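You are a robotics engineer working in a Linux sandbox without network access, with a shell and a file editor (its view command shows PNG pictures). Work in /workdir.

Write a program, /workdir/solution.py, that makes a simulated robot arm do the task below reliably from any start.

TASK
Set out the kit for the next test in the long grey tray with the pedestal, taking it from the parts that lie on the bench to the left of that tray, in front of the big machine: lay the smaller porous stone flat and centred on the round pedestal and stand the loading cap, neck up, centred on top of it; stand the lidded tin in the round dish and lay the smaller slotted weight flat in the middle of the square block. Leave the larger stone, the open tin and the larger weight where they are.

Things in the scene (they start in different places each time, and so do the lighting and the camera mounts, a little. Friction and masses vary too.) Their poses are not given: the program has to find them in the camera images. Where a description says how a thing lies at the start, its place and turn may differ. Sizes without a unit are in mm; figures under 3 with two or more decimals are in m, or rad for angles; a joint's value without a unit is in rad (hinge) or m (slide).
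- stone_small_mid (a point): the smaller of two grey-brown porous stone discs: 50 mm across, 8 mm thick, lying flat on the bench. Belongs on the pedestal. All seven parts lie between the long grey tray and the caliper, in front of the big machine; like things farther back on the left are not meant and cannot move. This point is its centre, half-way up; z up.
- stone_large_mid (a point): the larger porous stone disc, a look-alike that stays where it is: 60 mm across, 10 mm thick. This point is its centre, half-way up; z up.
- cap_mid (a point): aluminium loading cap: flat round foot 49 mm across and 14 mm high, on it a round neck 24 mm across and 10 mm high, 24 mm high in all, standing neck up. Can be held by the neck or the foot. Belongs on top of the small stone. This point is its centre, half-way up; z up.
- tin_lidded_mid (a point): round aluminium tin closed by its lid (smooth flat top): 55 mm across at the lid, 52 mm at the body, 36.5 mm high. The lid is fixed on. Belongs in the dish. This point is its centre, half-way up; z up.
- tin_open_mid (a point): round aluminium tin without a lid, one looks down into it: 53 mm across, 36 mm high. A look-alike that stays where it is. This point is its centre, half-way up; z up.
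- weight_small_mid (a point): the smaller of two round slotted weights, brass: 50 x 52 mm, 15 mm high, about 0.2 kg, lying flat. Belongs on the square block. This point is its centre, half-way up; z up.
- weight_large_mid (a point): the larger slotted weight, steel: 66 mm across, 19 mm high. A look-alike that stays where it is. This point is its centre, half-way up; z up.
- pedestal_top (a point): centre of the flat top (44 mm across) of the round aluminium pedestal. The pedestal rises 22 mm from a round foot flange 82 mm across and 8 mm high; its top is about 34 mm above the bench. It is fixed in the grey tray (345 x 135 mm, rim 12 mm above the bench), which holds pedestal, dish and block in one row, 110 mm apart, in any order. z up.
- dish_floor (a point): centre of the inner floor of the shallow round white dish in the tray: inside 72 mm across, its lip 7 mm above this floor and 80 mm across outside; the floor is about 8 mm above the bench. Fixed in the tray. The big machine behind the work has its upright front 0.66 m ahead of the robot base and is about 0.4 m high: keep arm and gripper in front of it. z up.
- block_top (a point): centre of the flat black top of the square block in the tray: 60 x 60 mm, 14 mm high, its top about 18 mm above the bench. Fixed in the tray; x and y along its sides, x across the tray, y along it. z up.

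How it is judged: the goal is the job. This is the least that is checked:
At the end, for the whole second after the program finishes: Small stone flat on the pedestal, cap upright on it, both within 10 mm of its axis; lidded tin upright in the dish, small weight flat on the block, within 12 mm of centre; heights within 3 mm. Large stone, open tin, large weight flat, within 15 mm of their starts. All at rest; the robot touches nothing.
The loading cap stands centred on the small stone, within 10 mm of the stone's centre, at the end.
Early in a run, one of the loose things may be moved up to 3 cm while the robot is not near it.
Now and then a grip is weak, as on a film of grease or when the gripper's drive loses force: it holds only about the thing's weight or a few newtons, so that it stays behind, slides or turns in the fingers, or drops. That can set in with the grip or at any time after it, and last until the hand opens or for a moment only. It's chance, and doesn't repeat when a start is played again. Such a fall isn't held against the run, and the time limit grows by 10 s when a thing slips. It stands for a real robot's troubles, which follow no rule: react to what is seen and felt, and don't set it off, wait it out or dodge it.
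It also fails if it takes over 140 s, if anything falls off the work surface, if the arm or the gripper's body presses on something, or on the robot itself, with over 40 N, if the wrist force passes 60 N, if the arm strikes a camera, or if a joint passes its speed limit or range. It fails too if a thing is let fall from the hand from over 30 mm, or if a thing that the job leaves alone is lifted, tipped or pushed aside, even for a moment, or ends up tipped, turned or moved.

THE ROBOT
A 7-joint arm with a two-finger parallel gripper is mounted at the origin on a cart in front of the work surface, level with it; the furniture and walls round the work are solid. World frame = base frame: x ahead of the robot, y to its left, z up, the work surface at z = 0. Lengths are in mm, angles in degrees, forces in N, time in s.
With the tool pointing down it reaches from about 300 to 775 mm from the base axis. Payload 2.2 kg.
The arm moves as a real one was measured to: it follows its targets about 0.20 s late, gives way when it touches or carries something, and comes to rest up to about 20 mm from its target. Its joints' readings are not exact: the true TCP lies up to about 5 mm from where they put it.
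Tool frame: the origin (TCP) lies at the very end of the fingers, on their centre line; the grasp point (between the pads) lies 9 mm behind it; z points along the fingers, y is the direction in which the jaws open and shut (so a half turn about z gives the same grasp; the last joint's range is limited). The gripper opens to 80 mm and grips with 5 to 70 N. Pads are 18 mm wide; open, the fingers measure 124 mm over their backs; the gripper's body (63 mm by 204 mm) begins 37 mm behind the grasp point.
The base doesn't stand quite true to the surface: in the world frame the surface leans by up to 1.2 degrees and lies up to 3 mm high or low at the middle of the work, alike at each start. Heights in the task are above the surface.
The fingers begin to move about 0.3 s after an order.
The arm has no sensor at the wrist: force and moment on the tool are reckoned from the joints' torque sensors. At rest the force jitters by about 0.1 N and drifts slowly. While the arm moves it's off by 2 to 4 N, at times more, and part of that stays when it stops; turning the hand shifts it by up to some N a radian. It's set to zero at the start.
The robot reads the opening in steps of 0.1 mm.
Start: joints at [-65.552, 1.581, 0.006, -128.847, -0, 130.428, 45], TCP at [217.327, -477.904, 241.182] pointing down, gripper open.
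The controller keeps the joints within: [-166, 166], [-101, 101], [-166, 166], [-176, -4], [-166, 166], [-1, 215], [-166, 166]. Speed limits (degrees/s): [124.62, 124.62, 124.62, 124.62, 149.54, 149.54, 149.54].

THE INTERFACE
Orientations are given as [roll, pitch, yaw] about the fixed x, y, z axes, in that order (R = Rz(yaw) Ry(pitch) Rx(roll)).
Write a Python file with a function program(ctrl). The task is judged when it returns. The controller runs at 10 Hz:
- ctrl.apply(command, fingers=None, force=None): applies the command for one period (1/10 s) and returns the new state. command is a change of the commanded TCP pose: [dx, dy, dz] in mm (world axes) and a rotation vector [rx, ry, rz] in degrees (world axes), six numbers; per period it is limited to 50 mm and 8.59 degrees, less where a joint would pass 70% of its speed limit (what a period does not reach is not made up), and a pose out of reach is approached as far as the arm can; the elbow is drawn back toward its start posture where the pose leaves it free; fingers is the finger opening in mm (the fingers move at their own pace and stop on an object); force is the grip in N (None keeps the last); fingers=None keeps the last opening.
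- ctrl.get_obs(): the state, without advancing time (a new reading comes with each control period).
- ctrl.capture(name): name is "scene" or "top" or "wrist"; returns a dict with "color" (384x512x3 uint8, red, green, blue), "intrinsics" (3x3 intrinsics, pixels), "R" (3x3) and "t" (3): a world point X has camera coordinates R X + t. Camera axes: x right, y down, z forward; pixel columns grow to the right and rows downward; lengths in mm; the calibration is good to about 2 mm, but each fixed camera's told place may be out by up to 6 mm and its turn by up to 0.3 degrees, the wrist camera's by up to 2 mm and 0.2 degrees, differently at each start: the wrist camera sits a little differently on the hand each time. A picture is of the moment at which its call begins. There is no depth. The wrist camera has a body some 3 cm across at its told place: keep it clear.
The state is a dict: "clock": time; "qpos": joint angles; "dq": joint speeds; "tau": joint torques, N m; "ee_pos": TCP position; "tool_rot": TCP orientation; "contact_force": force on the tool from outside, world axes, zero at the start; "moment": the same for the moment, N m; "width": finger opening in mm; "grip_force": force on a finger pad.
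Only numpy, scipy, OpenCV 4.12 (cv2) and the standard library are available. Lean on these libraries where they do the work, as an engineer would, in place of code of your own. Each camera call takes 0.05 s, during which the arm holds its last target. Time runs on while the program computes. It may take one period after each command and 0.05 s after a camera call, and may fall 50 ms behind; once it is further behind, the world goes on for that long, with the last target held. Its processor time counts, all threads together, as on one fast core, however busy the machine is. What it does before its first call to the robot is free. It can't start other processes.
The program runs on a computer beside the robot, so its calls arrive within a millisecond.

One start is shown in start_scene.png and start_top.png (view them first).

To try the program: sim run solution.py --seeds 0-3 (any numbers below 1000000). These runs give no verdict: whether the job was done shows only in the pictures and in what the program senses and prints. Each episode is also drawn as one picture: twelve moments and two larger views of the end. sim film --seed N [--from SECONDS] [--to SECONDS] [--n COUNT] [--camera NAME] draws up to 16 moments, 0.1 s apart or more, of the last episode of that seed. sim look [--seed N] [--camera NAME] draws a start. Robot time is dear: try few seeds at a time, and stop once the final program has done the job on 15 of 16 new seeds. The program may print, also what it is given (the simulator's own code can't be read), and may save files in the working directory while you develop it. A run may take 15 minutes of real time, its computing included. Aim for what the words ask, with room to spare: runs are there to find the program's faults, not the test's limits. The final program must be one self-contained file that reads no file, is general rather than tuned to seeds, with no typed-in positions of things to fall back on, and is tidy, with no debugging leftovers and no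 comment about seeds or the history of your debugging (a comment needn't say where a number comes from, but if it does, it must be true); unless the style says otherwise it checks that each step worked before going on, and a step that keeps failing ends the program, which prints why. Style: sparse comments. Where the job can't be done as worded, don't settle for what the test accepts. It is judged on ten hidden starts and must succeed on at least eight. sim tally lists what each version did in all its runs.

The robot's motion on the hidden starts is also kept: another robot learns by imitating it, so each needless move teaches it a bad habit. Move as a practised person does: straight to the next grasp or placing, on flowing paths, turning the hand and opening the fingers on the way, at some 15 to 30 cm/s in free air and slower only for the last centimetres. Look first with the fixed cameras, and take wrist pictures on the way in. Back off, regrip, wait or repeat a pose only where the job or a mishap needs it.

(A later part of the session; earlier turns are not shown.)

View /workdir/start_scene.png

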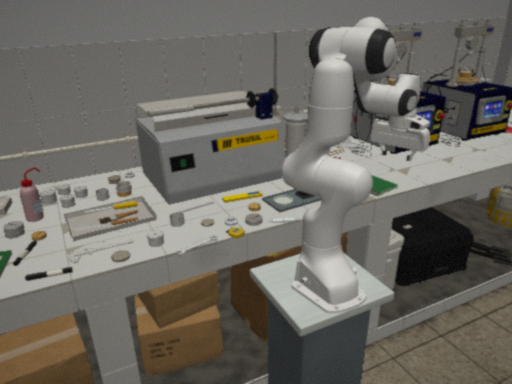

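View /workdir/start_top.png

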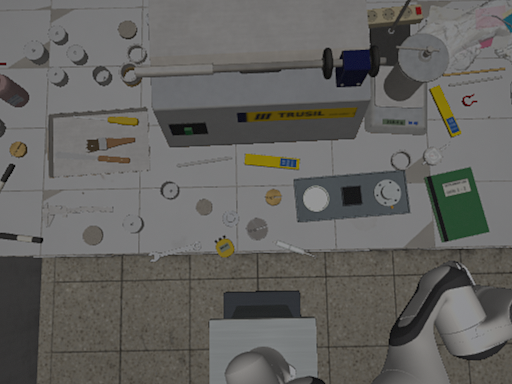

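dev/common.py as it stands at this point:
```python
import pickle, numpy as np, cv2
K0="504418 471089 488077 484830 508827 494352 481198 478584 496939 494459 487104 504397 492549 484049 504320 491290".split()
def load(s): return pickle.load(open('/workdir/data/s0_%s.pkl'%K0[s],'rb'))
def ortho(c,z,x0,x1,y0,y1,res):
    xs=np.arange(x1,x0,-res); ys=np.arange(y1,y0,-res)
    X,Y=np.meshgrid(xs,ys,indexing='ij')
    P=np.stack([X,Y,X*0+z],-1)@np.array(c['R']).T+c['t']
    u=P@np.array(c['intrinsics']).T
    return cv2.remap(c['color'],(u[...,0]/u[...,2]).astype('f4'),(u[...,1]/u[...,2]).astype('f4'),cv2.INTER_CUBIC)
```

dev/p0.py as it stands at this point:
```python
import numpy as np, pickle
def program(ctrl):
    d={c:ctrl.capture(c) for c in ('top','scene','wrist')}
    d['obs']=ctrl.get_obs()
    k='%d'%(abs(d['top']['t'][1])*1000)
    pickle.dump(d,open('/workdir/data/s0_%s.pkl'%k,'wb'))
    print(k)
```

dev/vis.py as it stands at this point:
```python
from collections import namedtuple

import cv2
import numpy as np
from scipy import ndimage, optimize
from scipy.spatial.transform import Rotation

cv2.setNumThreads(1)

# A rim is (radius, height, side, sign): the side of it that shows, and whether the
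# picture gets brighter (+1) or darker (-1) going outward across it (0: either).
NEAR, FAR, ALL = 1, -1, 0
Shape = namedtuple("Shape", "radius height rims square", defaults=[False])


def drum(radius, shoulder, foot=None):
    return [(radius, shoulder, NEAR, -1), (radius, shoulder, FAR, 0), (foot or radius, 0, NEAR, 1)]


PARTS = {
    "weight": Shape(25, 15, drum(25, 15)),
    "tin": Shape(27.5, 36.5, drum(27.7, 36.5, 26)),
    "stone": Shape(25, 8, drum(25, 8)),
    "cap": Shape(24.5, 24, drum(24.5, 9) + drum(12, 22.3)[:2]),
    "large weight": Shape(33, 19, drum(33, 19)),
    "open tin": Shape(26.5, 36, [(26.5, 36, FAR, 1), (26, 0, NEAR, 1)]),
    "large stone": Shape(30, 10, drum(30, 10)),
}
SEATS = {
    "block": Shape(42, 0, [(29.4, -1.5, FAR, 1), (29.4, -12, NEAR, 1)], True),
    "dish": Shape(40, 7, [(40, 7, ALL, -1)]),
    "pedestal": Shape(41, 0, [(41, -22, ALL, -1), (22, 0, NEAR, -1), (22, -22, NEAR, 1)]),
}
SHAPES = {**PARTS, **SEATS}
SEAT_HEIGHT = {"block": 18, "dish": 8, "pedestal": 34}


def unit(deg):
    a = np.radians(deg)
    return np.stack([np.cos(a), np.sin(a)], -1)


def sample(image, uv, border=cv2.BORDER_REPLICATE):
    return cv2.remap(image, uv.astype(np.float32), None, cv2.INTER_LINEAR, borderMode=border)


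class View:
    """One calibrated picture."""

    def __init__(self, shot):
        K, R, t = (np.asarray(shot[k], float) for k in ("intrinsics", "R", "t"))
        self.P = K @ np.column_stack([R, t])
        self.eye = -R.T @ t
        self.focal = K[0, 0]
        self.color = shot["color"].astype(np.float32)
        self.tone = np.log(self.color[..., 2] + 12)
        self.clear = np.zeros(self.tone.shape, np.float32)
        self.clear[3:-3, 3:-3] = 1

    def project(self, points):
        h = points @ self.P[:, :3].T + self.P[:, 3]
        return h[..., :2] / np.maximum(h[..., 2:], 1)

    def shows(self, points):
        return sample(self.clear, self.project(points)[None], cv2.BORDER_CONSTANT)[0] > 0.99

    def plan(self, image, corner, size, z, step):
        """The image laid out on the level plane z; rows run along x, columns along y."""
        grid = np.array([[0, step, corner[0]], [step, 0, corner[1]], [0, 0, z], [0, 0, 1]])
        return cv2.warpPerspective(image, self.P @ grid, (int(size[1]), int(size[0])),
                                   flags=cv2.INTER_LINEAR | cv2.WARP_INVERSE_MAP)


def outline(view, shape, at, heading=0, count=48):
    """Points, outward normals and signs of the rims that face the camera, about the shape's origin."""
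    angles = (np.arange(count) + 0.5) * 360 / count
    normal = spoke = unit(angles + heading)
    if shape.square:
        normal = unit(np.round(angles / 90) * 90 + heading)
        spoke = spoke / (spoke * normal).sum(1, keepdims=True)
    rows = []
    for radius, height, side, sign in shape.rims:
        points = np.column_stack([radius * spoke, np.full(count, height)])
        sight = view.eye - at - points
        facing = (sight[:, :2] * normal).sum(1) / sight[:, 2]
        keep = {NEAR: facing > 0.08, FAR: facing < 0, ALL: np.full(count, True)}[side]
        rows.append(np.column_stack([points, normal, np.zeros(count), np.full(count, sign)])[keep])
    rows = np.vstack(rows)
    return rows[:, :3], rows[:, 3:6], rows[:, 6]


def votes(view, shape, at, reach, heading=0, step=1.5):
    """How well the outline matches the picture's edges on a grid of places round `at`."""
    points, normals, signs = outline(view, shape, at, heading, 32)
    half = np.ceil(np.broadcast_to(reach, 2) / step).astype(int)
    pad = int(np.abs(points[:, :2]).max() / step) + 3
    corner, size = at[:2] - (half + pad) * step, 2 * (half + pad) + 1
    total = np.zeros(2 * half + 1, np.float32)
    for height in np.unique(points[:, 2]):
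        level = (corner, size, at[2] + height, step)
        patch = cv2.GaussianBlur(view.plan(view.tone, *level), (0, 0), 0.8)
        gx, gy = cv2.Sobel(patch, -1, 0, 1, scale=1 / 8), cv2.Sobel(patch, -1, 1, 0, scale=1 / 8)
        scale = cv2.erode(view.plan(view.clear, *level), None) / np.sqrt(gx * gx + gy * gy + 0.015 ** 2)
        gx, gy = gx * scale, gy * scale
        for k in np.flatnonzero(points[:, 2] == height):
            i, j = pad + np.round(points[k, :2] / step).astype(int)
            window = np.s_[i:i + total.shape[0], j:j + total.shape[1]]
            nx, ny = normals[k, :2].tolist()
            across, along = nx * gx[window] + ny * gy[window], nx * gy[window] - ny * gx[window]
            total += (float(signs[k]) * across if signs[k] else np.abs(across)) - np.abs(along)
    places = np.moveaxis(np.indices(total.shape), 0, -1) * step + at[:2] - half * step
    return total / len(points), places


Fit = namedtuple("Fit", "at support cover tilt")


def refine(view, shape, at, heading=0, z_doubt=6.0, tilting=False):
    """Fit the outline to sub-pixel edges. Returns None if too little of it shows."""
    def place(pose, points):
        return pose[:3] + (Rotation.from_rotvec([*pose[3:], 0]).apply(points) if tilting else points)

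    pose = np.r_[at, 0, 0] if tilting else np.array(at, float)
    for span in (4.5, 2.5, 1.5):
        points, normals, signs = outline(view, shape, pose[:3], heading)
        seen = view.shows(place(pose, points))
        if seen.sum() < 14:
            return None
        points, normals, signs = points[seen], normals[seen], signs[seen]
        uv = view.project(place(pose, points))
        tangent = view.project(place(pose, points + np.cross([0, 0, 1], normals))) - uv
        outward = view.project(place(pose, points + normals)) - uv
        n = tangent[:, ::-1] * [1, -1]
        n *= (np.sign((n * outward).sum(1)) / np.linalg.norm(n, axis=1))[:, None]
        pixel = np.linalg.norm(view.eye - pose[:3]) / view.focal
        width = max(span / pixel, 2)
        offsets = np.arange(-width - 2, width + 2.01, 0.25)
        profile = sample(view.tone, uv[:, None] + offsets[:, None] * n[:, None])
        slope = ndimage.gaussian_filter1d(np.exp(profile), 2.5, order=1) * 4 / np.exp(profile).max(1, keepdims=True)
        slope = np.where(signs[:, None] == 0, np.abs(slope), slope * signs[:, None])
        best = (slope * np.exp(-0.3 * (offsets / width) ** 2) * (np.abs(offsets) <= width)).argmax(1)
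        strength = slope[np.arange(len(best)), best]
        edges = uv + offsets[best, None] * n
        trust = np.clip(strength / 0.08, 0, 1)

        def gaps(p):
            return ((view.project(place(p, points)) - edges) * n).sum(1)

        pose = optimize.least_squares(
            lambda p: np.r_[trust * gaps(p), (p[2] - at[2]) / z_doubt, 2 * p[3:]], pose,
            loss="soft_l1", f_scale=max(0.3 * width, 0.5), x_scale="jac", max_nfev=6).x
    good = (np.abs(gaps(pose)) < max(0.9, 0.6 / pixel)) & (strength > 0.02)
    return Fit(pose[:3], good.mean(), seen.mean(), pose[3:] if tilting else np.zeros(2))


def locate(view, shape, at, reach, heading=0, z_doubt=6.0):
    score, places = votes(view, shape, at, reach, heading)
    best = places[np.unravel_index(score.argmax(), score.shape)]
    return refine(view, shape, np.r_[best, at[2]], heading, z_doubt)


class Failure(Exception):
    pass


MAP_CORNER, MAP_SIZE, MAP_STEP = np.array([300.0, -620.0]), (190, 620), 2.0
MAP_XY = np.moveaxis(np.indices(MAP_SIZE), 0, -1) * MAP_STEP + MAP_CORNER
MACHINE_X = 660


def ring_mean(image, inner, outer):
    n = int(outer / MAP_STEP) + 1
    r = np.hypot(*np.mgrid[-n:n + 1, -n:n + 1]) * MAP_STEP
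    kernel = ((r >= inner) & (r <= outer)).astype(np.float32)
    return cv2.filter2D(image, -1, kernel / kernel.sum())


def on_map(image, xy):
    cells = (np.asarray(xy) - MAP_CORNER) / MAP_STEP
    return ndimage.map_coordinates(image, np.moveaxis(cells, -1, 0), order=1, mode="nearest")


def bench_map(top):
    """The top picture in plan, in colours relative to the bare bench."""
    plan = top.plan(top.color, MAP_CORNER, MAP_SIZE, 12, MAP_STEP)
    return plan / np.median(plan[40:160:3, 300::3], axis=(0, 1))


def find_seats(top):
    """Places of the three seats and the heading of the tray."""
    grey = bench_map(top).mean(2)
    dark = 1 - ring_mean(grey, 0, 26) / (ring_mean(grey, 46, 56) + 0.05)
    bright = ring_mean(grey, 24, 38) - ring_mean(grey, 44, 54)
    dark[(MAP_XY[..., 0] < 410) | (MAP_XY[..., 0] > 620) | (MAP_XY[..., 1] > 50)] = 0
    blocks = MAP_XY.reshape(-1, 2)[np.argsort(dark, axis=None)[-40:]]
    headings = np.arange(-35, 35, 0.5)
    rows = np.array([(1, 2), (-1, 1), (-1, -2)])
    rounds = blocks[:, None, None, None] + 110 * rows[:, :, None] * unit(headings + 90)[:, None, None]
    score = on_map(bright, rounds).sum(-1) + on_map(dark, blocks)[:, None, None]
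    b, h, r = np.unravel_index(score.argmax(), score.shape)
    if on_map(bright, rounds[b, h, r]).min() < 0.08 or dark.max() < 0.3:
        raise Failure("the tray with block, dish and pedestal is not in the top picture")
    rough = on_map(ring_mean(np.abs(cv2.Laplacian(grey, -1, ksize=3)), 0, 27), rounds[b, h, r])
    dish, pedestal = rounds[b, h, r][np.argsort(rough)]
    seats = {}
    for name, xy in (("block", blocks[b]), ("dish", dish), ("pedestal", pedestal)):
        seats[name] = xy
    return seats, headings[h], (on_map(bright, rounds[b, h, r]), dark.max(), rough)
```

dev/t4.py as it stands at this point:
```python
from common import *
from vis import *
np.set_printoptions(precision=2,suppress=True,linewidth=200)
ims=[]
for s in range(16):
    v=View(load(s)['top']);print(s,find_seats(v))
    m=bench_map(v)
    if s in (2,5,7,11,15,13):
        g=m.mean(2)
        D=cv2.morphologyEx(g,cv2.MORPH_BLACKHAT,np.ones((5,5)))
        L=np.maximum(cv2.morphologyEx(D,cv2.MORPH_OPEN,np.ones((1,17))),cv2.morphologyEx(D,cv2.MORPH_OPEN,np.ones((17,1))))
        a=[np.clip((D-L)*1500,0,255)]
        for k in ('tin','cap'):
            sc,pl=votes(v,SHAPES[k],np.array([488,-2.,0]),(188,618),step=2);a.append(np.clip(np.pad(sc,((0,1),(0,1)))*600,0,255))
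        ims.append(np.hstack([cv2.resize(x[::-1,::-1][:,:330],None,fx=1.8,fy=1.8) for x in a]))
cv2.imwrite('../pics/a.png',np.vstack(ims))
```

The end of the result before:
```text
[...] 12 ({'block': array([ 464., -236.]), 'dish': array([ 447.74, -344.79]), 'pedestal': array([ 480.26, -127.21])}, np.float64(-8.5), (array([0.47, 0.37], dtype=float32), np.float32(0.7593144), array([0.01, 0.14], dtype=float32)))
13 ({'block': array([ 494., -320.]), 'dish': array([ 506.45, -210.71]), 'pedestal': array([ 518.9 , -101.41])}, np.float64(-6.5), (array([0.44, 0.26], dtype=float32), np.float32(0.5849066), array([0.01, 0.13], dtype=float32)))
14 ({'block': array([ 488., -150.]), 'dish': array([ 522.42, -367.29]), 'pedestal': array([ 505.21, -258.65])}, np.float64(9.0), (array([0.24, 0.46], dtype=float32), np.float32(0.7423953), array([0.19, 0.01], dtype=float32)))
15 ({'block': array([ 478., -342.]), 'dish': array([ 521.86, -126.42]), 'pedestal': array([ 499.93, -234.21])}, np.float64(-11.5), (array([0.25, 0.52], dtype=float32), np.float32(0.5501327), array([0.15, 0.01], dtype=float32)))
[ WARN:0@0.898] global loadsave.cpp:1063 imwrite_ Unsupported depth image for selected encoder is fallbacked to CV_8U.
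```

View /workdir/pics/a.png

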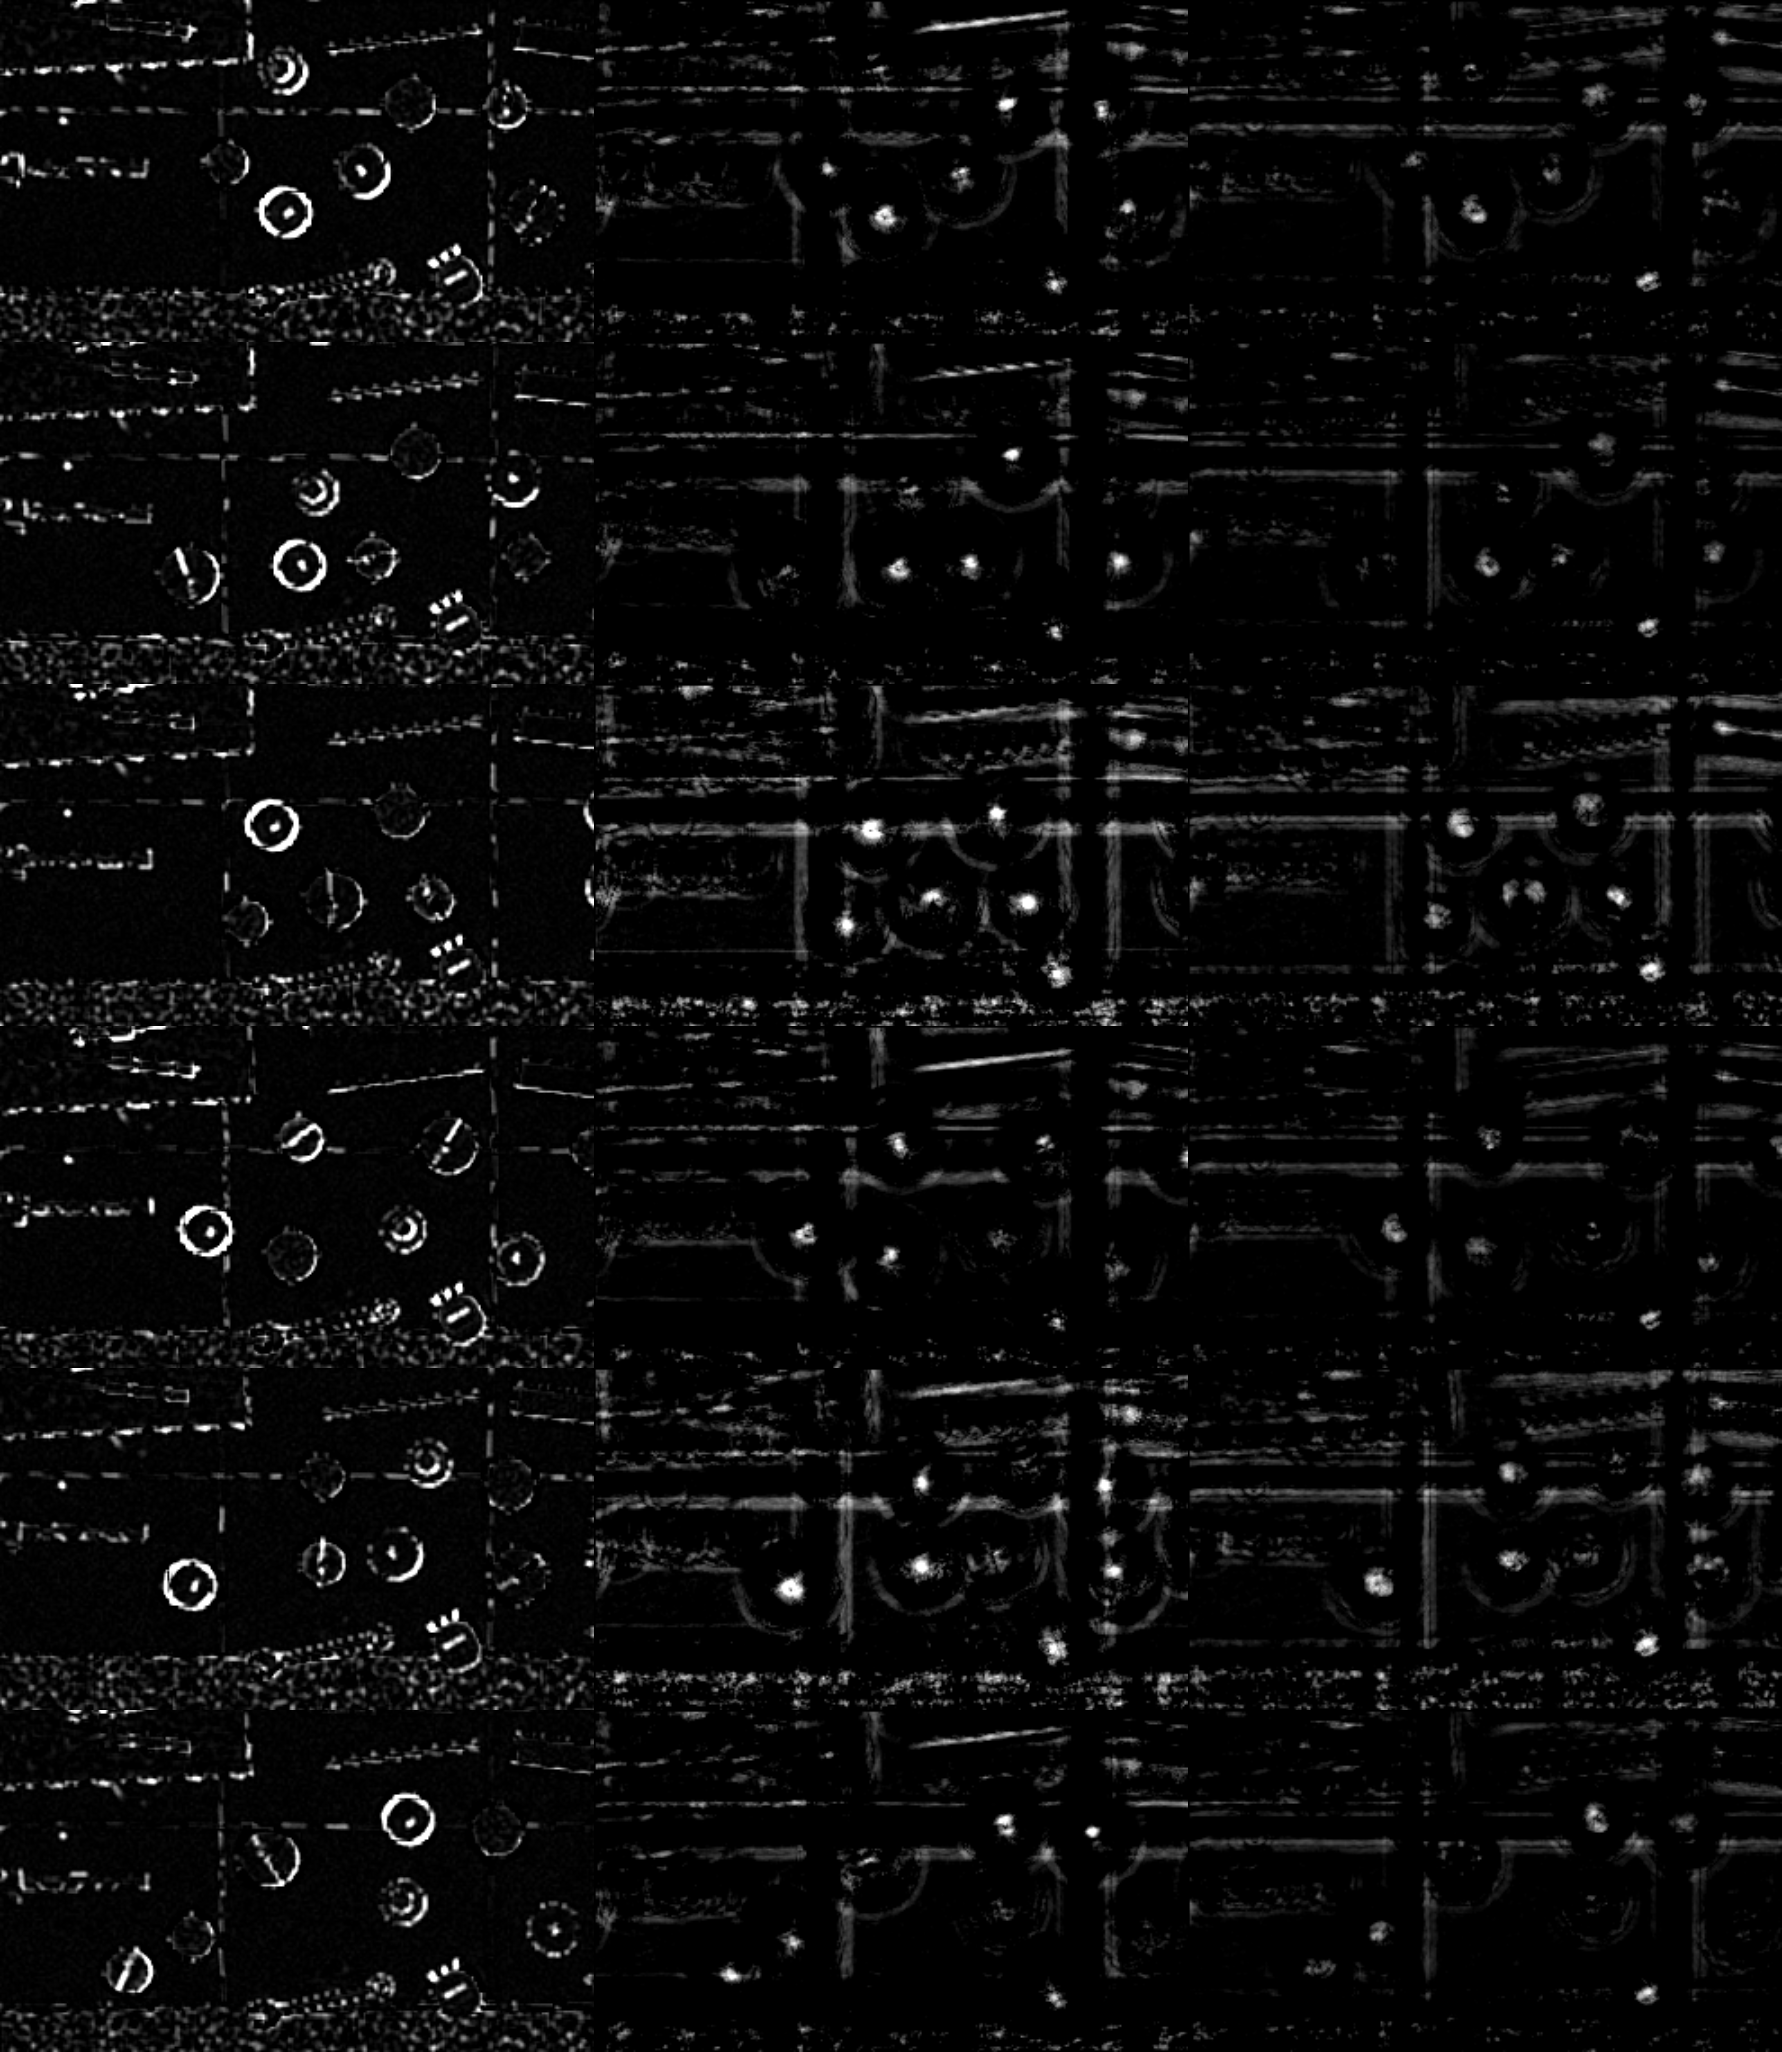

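```bash
cd /workdir/dev; python3 - <<'E'
s=open('vis.py').read()
s=s[:s.index("    seats = {}\n")]+'''    return {"block": blocks[b], "dish": dish, "pedestal": pedestal}, headings[h]


def all_round(image, radius, zone):
    """High only where the image is high nearly all the way round a circle."""
    padded = np.pad(image, 20, mode="edge")
    cells = np.round(radius * unit(np.arange(24) * 15) / MAP_STEP).astype(int) + 20
    ring = np.array([padded[i:i + MAP_SIZE[0], j:j + MAP_SIZE[1]][zone] for i, j in cells])
    return np.sort(ring.reshape(8, 3, -1).mean(1), axis=0)[:5].mean(0)


def thin_marks(grey):
    """Thin dark marks, less the straight joints between the bench's tiles."""
    marks = cv2.morphologyEx(grey, cv2.MORPH_BLACKHAT, np.ones((5, 5)))
    joints = [cv2.morphologyEx(cv2.dilate(marks, np.ones(k)), cv2.MORPH_OPEN, np.ones(line))
              for k, line in (((3, 3), (1, 45)), ((3, 3), (45, 1)))]
    return np.maximum(marks - np.maximum(*joints), 0)


def tray_distance(xy, centre, heading):
    local = np.abs((xy - centre) @ np.column_stack([unit(heading), unit(heading + 90)])) - (67.5, 172.5)
    return np.linalg.norm(np.maximum(local, 0), axis=-1) + np.minimum(local.max(-1), 0)


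def find_parts(top, tray, heading):
    """Places of the seven loose parts in the strip of bench left of the tray."""
    plan = bench_map(top)
    grey, (red, green, blue) = plan.mean(2), np.moveaxis(plan, -1, 0)
    x, y = np.moveaxis(MAP_XY, -1, 0)
    zone = (x > 380) & (x < MACHINE_X - 35) & (y > tray[1]) & (y < 560) & (tray_distance(MAP_XY, tray, heading) > 20)
    brass = ((red - blue > 0.25) & (blue > 0.3 * red) & (red > 0.8)).astype(np.float32)
    shade = np.clip((1 - grey) / 0.2, 0, 1) * (red - blue < 0.25)
    marks = thin_marks(grey)
    faint = cv2.GaussianBlur(np.clip(marks / 0.08, 0, 1), (0, 0), 0.8)
    strong = cv2.GaussianBlur(np.clip((1 - grey) / 0.5, 0, 1), (0, 0), 0.8)

    def disc(image, radius):
        return (ring_mean(image, 0, radius - 8) + ring_mean(image, radius - 5, radius - 1)
                - 2 * ring_mean(image, radius + 2, radius + 5))[zone] / 2

    tin_rim, cap_rim, neck = (all_round(faint, r, zone) for r in (27, 24, 11.5))
    scores = {
        "weight": disc(brass, 25),
        "large weight": disc(shade, 33) - 2 * ring_mean(np.abs(red - blue), 0, 22)[zone],
        "large stone": disc(shade, 30),
        "stone": disc(shade, 25),
        "open tin": all_round(strong, 25, zone) - ring_mean(strong, 8, 15)[zone],
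        "cap": np.sqrt(cap_rim * neck) - ring_mean(faint, 30, 36)[zone],
        "tin": tin_rim - (ring_mean(faint, 10, 16) + ring_mean(faint, 33, 38))[zone] / 2,
    }
    places, free, found = MAP_XY[zone], np.ones(zone.sum()), {}
    for name, score in scores.items():
        best = (score * free).argmax()
        other = (score * free * (np.linalg.norm(places - places[best], axis=1) > 40)).max()
        found[name] = places[best], score[best], other
        free *= np.linalg.norm(places - places[best], axis=1) > 48
    return found
'''
open('vis.py','w').write(s)
E
cat > t4.py <<'E'
from common import *
from vis import *
import time,glob,sys
np.set_printoptions(precision=2,suppress=True,linewidth=200)
ims=[]
for s in range(16):
    c=load(s)['top'];t=time.time();v=View(c);S,h=find_seats(v)
    F=find_parts(v,np.mean(list(S.values()),0),h)
    print(s,' '.join('%s %.2f/%.2f'%(k,*f[1:]) for k,f in F.items()),round(time.time()-t,3))
    im=cv2.convertScaleAbs(ortho(c,12,340,660,-100,560,1.4)[...,::-1],alpha=1.3)
    for k,f in F.items():
        u=(int((560-f[0][1])/1.4),int((660-f[0][0])/1.4));cv2.circle(im,u,2,(0,0,255),-1);cv2.putText(im,k,(u[0]-20,u[1]-20),0,.45,(255,0,0))
    ims.append(im)
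cv2.imwrite('../pics/a.png',np.vstack([np.hstack(ims[i:i+4]) for i in range(0,16,4)]))
E
OMP_NUM_THREADS=1 python3 t4.py
```

View /workdir/pics/a.png

```text
0 weight 0.90/0.12 large weight 0.73/0.70 large stone 0.92/0.72 stone 0.92/0.57 open tin 0.47/0.12 cap 0.26/0.20 tin 0.54/0.07 0.149
1 weight 0.87/0.15 large weight 0.65/0.62 large stone 0.69/0.49 stone 0.64/0.37 open tin 0.56/0.13 cap 0.43/0.09 tin 0.26/0.10 0.131
2 weight 0.88/0.13 large weight 0.81/0.70 large stone 0.79/0.70 stone 0.80/0.63 open tin 0.60/0.12 cap 0.41/0.25 tin 0.39/0.08 0.135
3 weight 0.91/0.16 large weight 0.73/0.72 large stone 0.73/0.47 stone 0.61/0.41 open tin 0.44/0.14 cap 0.30/0.10 tin 0.47/0.14 0.13
4 weight 0.90/0.08 large weight 0.75/0.72 large stone 0.66/0.54 stone 0.39/0.38 open tin 0.52/0.10 cap 0.39/0.08 tin 0.32/0.09 0.128
5 weight 0.87/0.15 large weight 0.69/0.60 large stone 0.67/0.53 stone 0.63/0.40 open tin 0.49/0.09 cap 0.38/0.11 tin 0.16/0.11 0.127
6 weight 0.87/0.20 large weight 0.80/0.70 large stone 0.86/0.70 stone 0.89/0.64 open tin 0.19/0.10 cap 0.36/0.22 tin 0.23/0.07 0.125
7 weight 0.87/0.13 large weight 0.80/0.69 large stone 0.87/0.69 stone 0.86/0.63 open tin 0.59/0.09 cap 0.31/0.24 tin 0.36/0.06 0.127
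8 weight 0.89/0.14 large weight 0.73/0.67 large stone 0.84/0.73 stone 0.87/0.64 open tin 0.63/0.15 cap 0.56/0.24 tin 0.22/0.12 0.126
9 weight 0.87/0.15 large weight 0.77/0.69 large stone 0.90/0.68 stone 0.87/0.62 open tin 0.42/0.14 cap 0.38/0.18 tin 0.28/0.11 0.127
10 weight 0.84/0.19 large weight 0.89/0.72 large stone 0.91/0.69 stone 0.88/0.63 open tin 0.31/0.12 cap 0.35/0.19 tin 0.48/0.07 0.127
11 weight 0.84/0.13 large weight 0.76/0.73 large stone 0.87/0.68 stone 0.88/0.62 open tin 0.64/0.10 cap 0.44/0.21 tin 0.32/0.10 0.128
12 weight 0.87/0.12 large weight 0.73/0.69 large stone 0.73/0.47 stone 0.63/0.38 open tin 0.26/0.07 cap 0.48/0.10 tin 0.39/0.09 0.129
13 weight 0.85/0.22 large weight 0.77/0.66 large stone 0.82/0.68 stone 0.86/0.57 open tin 0.56/0.11 cap 0.37/0.19 tin 0.29/0.09 0.127
14 weight 0.88/0.14 large weight 0.88/0.72 large stone 0.88/0.71 stone 0.91/0.63 open tin 0.59/0.10 cap 0.31/0.21 tin 0.32/0.11 0.131
15 weight 0.87/0.22 large weight 0.66/0.62 large stone 0.67/0.51 stone 0.49/0.40 open tin 0.45/0.10 cap 0.35/0.10 tin 0.28/0.12 0.129
```

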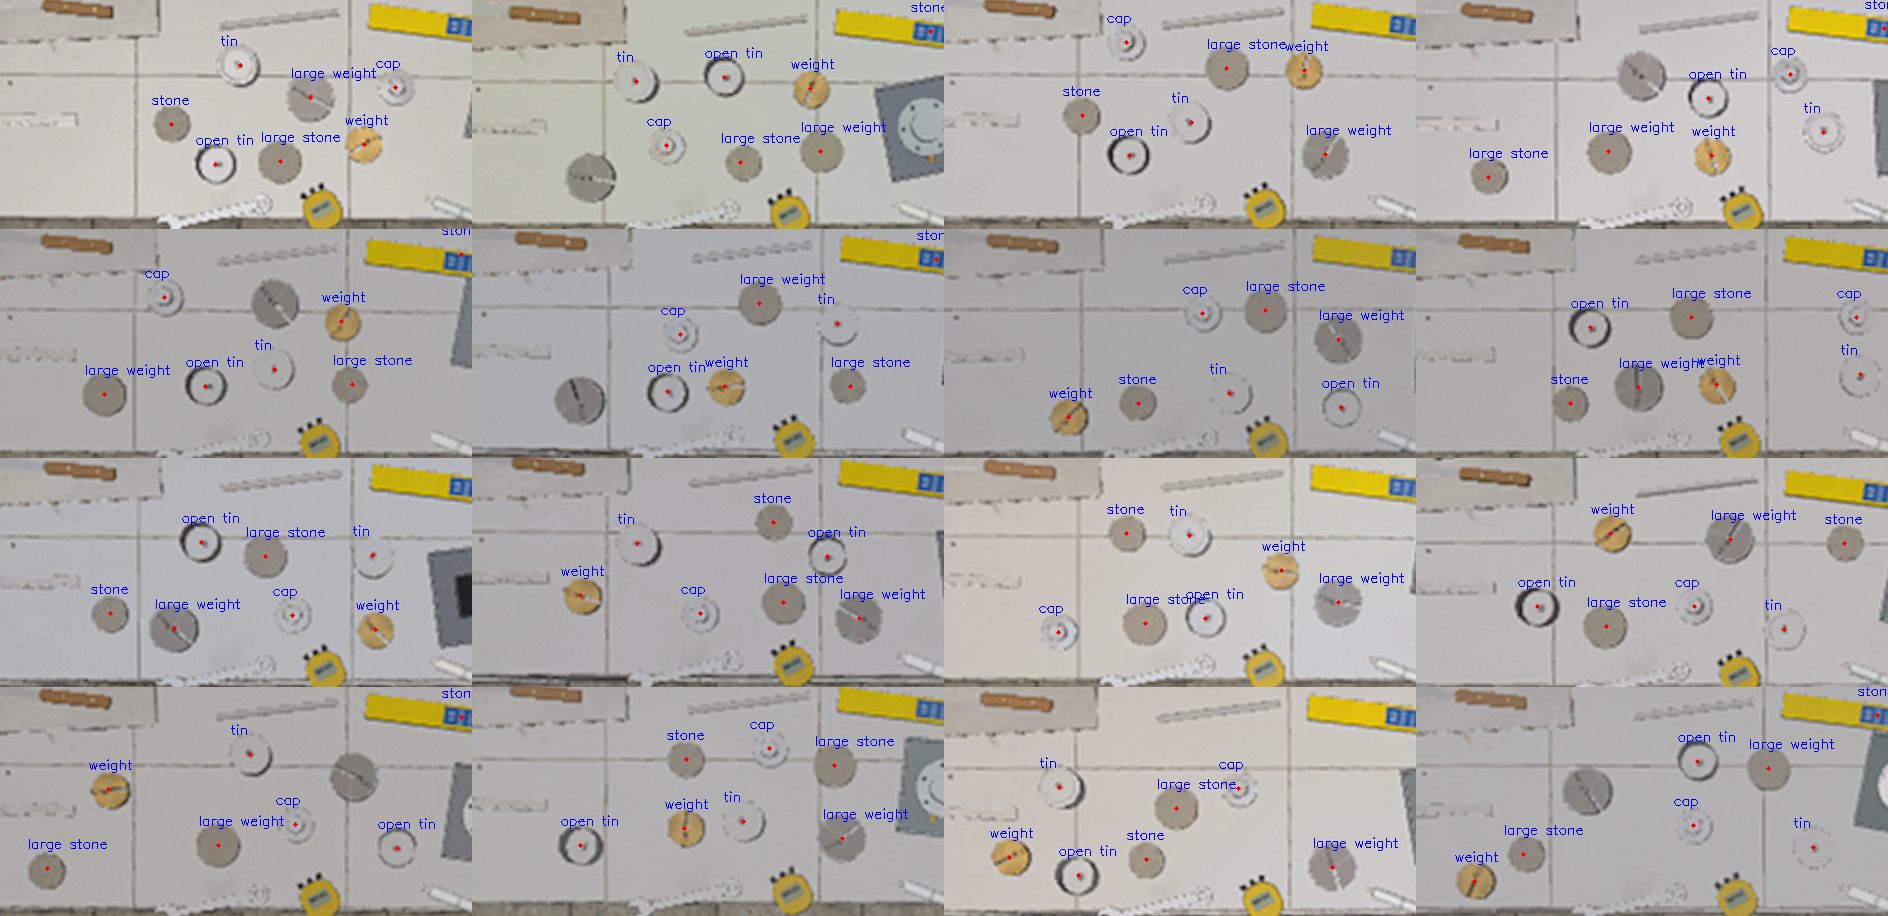

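```bash
cd /workdir/dev; python3 - <<'E'
s=open('vis.py').read()
a=s.index("def bench_map");b=s.index("def find_seats")
s=s[:a]+'''def bench_map(top):
    """The top picture in plan, in colours relative to the bare bench."""
    plan = top.plan(top.color, MAP_CORNER, MAP_SIZE, 12, MAP_STEP)
    terms = np.dstack([MAP_XY[..., 0], np.maximum(MAP_XY[..., 1], -50), np.ones(MAP_SIZE)]).astype(np.float32)
    strip = np.s_[40:160:3, 300::3]
    bare = np.abs(plan[strip] / np.median(plan[strip], axis=(0, 1)) - 1).max(2) < 0.1
    return plan / (terms @ np.linalg.lstsq(terms[strip][bare], plan[strip][bare], rcond=None)[0])


'''+s[b:]
s=s.replace('''def find_seats(top):''','def find_seats(plan):').replace("bench_map(top).mean(2)","plan.mean(2)")
s=s[:s.index("def find_parts")]+'''def find_parts(plan, tray, heading):
    """Places of the seven loose parts in the strip of bench left of the tray."""
    grey, (red, _, blue) = plan.mean(2), np.moveaxis(plan, -1, 0)
    x, y = np.moveaxis(MAP_XY, -1, 0)
    zone = (x > 380) & (x < MACHINE_X - 35) & (y > tray[1]) & (y < 560) & (tray_distance(MAP_XY, tray, heading) > 20)
    places, free = MAP_XY[zone], np.ones(zone.sum(), bool)

    def take(score, least, what):
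        best = np.where(free, score, -1).argmax()
        if score[best] < least:
            raise Failure(f"{what} is not in the top picture")
        LOG.append((score[best],(score*free*(np.linalg.norm(places - places[best], axis=1) > 48)).max()))
        free[np.linalg.norm(places - places[best], axis=1) < 48] = False
        return best

    def disc(image, radius):
        inside = np.minimum(ring_mean(image, 0, radius - 6), ring_mean(image, radius - 6, radius - 1))
        return (inside - ring_mean(image, radius + 2, radius + 6))[zone]

    def radius_at(xy):
        radii = np.arange(16, 40, 0.5)
        profile = np.median(on_map(grey, xy + radii[:, None, None] * unit(np.arange(0, 360, 10))), axis=1)
        return radii[np.argmax(profile > (profile[0] + profile[-1]) / 2)]

    brass = ((red - blue > 0.25) & (blue > 0.3 * red) & (red > 0.8)).astype(np.float32)
    found = {"weight": take(disc(brass, 25), 0.4, "the brass weight")}

    shade = np.clip((1 - grey) / 0.15, 0, 1) * (np.abs(red - blue) < 0.25)
    discs = np.max([disc(shade, r) for r in (25, 30, 33)], axis=0)
    greys = [take(discs, 0.4, "a stone or the steel weight") for _ in range(3)]
    found.update(zip(("stone", "large stone", "large weight"), sorted(greys, key=lambda k: radius_at(places[k]))))
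    LOG.append(sorted(radius_at(places[k]) for k in greys))

    # Seen from above, aluminium is as bright as the bench and shows only by its rims.
    strong = cv2.GaussianBlur(np.clip((1 - grey) / 0.5, 0, 1), (0, 0), 0.8)
    faint = cv2.GaussianBlur(np.clip(thin_marks(grey) / 0.08, 0, 1), (0, 0), 0.8)
    solid = ring_mean((np.abs(red - blue) > 0.25).astype(np.float32), 0, 30)[zone]
    rim, neck = all_round(faint, 26, zone), all_round(faint, 11.5, zone)
    label = ring_mean(faint, 0, 5)[zone]
    rings = np.sqrt(rim * np.maximum(neck, label)) - ring_mean(faint, 33, 38)[zone] - solid
    bright = [take(rings, 0.1, "a tin or the cap") for _ in range(3)]
    necked = cv2.dilate(ring_mean(faint, 9, 14) - ring_mean(faint, 0, 5), None)[zone]
    hollow = ring_mean(strong, 20, 29)[zone]
    LOG.append(sorted(necked[bright]))
    found["cap"] = max(bright, key=lambda k: necked[k])
    bright.remove(found["cap"])
    LOG.append(sorted(hollow[bright]))
    found["tin"], found["open tin"] = sorted(bright, key=lambda k: hollow[k])
    return {name: places[k] for name, k in found.items()}
LOG=[]
'''
open('vis.py','w').write(s)
E
cat > t4.py <<'E'
from common import *
from vis import *
import vis
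import time,glob,sys
np.set_printoptions(precision=2,suppress=True,linewidth=200)
ims=[]
fs=['../data/s0_%s.pkl'%k for k in K0]; fs+=sorted(set(glob.glob('../data/s0_*'))-set(fs))
for s,f in enumerate(fs):
    vis.LOG.clear()
    c=pickle.load(open(f,'rb'))['top'];t=time.time();m=bench_map(View(c));S,h=find_seats(m)
    F=find_parts(m,np.mean(list(S.values()),0),h)
    print(s,' '.join('/'.join('%.2f'%x for x in l) for l in vis.LOG),round(time.time()-t,3))
    im=cv2.convertScaleAbs(ortho(c,12,340,660,-100,560,1.4)[...,::-1],alpha=1.3)
    for k,f in F.items():
        u=(int((560-f[1])/1.4),int((660-f[0])/1.4));cv2.circle(im,u,2,(0,0,255),-1);cv2.putText(im,k,(u[0]-20,u[1]-20),0,.45,(255,0,0))
    ims.append(im)
ims+=[ims[0]*0]*(-len(ims)%4)
cv2.imwrite('../pics/a.png',np.vstack([np.hstack(ims[i:i+4]) for i in range(0,len(ims),4)]))
E
cd ..; sim run dev/p0.py --seeds 16-31 | tail -1; cd dev;OMP_NUM_THREADS=1 python3 t4.py
```

View /workdir/pics/a.png

```text
16 run
0 0.88/0.12 0.91/0.88 0.88/0.78 0.78/0.41 26.00/31.00/34.50 0.79/0.58 0.58/0.25 0.25/0.10 -0.47/-0.38/0.55 0.21/0.46 0.148
1 0.86/0.13 0.94/0.88 0.88/0.71 0.71/0.42 25.50/31.00/35.50 0.78/0.38 0.38/0.37 0.37/0.09 -0.43/-0.40/0.56 0.19/0.50 0.14
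2 0.87/0.12 0.89/0.88 0.88/0.78 0.78/0.49 26.50/31.50/33.50 0.85/0.55 0.55/0.38 0.38/0.10 -0.50/-0.46/0.60 0.17/0.56 0.137
3 0.88/0.14 0.90/0.83 0.83/0.76 0.76/0.49 26.50/31.50/35.00 0.82/0.58 0.58/0.22 0.22/0.14 -0.51/-0.43/0.22 0.18/0.44 0.135
4 0.90/0.07 0.91/0.90 0.90/0.82 0.82/0.49 25.00/31.50/34.00 0.84/0.46 0.46/0.41 0.41/0.18 -0.63/-0.48/0.58 0.13/0.50 0.131
5 0.87/0.15 0.93/0.84 0.84/0.70 0.70/0.47 25.50/31.00/34.50 0.82/0.34 0.34/0.28 0.28/0.13 -0.56/-0.49/0.61 0.11/0.48 0.13
6 0.88/0.17 0.89/0.88 0.88/0.85 0.85/0.38 26.00/31.50/34.00 0.82/0.40 0.40/0.34 0.34/0.12 -0.57/-0.57/0.54 0.11/0.23 0.133
7 0.86/0.11 0.89/0.87 0.87/0.85 0.85/0.44 26.50/31.50/34.50 0.78/0.44 0.44/0.27 0.27/0.09 -0.54/-0.53/0.57 0.11/0.50 0.131
8 0.87/0.11 0.88/0.83 0.83/0.83 0.83/0.46 26.50/31.50/34.50 0.77/0.57 0.57/0.31 0.31/0.15 -0.57/-0.34/0.72 0.12/0.58 0.129
9 0.86/0.14 0.89/0.86 0.86/0.86 0.86/0.40 26.00/31.00/33.50 0.77/0.35 0.35/0.25 0.25/0.09 -0.52/-0.45/0.55 0.14/0.40 0.13
10 0.87/0.15 0.91/0.87 0.87/0.86 0.86/0.38 26.50/31.50/34.00 0.83/0.48 0.48/0.32 0.32/0.11 -0.68/-0.59/0.58 0.10/0.30 0.126
11 0.85/0.12 0.90/0.84 0.84/0.82 0.82/0.46 26.00/31.50/34.50 0.72/0.41 0.41/0.37 0.37/0.10 -0.34/-0.33/0.57 0.13/0.61 0.124
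12 0.86/0.12 0.91/0.87 0.87/0.79 0.79/0.42 26.50/31.50/34.50 0.80/0.46 0.46/0.43 0.43/0.12 -0.57/-0.55/0.61 0.15/0.27 0.13
13 0.87/0.17 0.86/0.85 0.85/0.80 0.80/0.42 26.50/31.00/33.50 0.67/0.38 0.38/0.37 0.37/0.13 -0.28/-0.15/0.59 0.11/0.57 0.13
14 0.88/0.14 0.90/0.89 0.89/0.89 0.89/0.44 26.00/31.00/33.50 0.71/0.35 0.35/0.25 0.25/0.10 -0.26/-0.25/0.62 0.19/0.57 0.132
15 0.86/0.15 0.88/0.82 0.82/0.71 0.71/0.42 26.00/31.00/35.00 0.75/0.42 0.42/0.33 0.33/0.13 -0.49/-0.29/0.49 0.07/0.44 0.136
16 0.89/0.15 0.90/0.85 0.85/0.80 0.80/0.45 26.00/31.50/34.50 0.69/0.50 0.50/0.36 0.36/0.15 -0.68/-0.21/0.71 0.07/0.59 0.135
17 0.87/0.17 0.95/0.89 0.89/0.75 0.75/0.49 26.50/32.00/35.00 0.71/0.39 0.39/0.32 0.32/0.11 -0.37/-0.30/0.58 0.15/0.53 0.139
18 0.88/0.13 0.93/0.92 0.92/0.84 0.84/0.36 26.00/30.00/34.50 0.79/0.43 0.43/0.26 0.26/0.09 -0.52/-0.46/-0.35 0.09/0.44 0.134
19 0.87/0.17 0.93/0.85 0.85/0.83 0.83/0.45 26.00/31.50/33.50 0.72/0.41 0.41/0.29 0.29/0.13 -0.56/-0.34/0.60 0.09/0.52 0.142
20 0.85/0.14 0.87/0.84 0.84/0.81 0.81/0.46 26.50/31.50/35.00 0.88/0.26 0.26/0.23 0.23/0.12 -0.51/-0.13/-0.05 0.18/0.41 0.137
21 0.90/0.16 0.91/0.83 0.83/0.78 0.78/0.42 26.00/31.50/34.50 0.77/0.43 0.43/0.41 0.41/0.11 -0.52/-0.36/0.57 0.11/0.46 0.131
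22 0.91/0.11 0.91/0.85 0.85/0.81 0.81/0.42 26.00/31.50/34.00 0.72/0.37 0.37/0.29 0.29/0.10 -0.35/-0.15/0.52 0.18/0.56 0.133
23 0.88/0.16 0.92/0.82 0.82/0.71 0.71/0.38 25.50/31.50/35.00 0.67/0.43 0.43/0.43 0.43/0.09 -0.49/-0.34/0.03 0.09/0.28 0.139
24 0.87/0.11 0.89/0.83 0.83/0.76 0.76/0.39 26.50/31.00/34.50 0.85/0.45 0.45/0.45 0.45/0.12 -0.51/-0.45/0.60 0.17/0.47 0.132
25 0.88/0.16 0.87/0.85 0.85/0.80 0.80/0.45 26.00/30.50/34.50 0.77/0.48 0.48/0.27 0.27/0.14 -0.62/-0.39/0.47 0.10/0.52 0.133
26 0.86/0.14 0.90/0.85 0.85/0.85 0.85/0.39 26.50/30.50/34.00 0.84/0.36 0.36/0.30 0.30/0.13 -0.56/-0.36/0.53 0.17/0.49 0.137
27 0.86/0.12 0.88/0.88 0.88/0.85 0.85/0.42 26.50/31.00/35.00 0.80/0.51 0.51/0.32 0.32/0.09 -0.35/-0.32/0.72 0.16/0.64 0.129
28 0.88/0.15 0.91/0.84 0.84/0.73 0.73/0.44 26.50/30.50/34.50 0.79/0.45 0.45/0.43 0.43/0.12 -0.66/-0.46/0.72 0.12/0.38 0.133
29 0.88/0.13 0.93/0.87 0.87/0.82 0.82/0.49 25.50/31.00/35.00 0.84/0.46 0.46/0.46 0.46/0.18 -0.59/-0.56/0.68 0.12/0.59 0.131
30 0.87/0.15 0.88/0.83 0.83/0.77 0.77/0.43 26.50/31.00/35.00 0.77/0.31 0.31/0.29 0.29/0.14 -0.51/-0.38/0.53 0.12/0.43 0.137
31 0.88/0.15 0.86/0.85 0.85/0.71 0.71/0.42 26.00/32.00/35.50 0.80/0.48 0.48/0.48 0.48/0.09 -0.58/-0.42/0.62 0.08/0.32 0.137
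```

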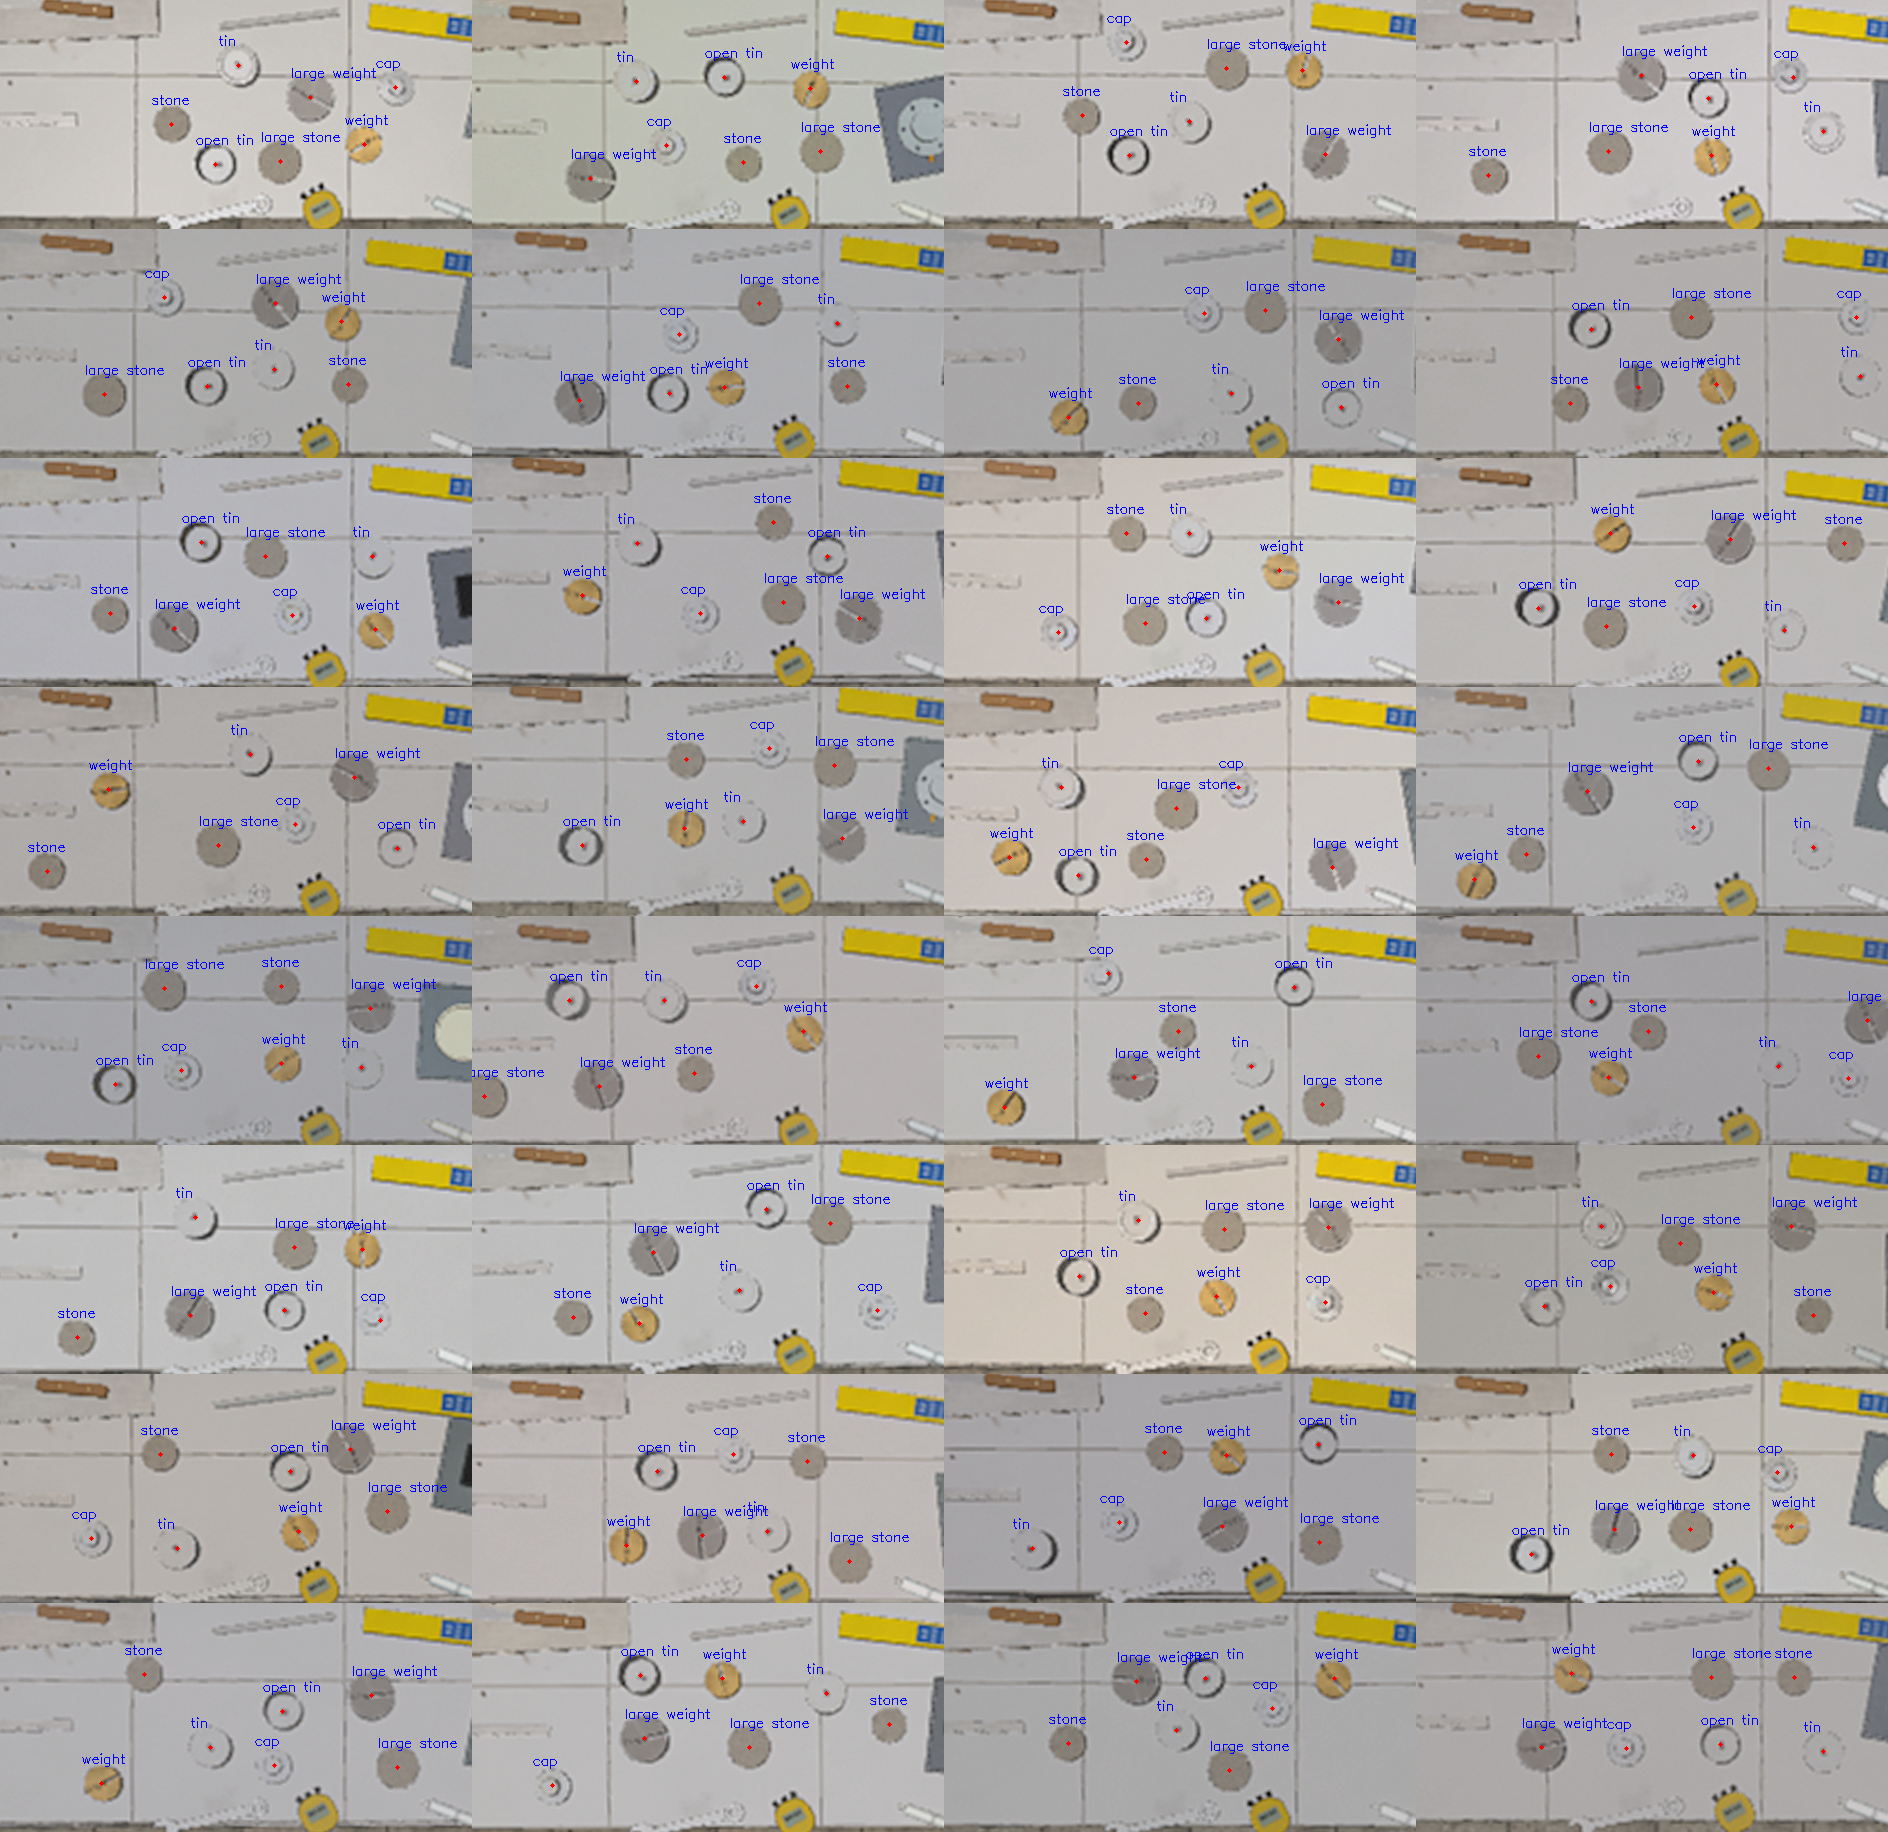

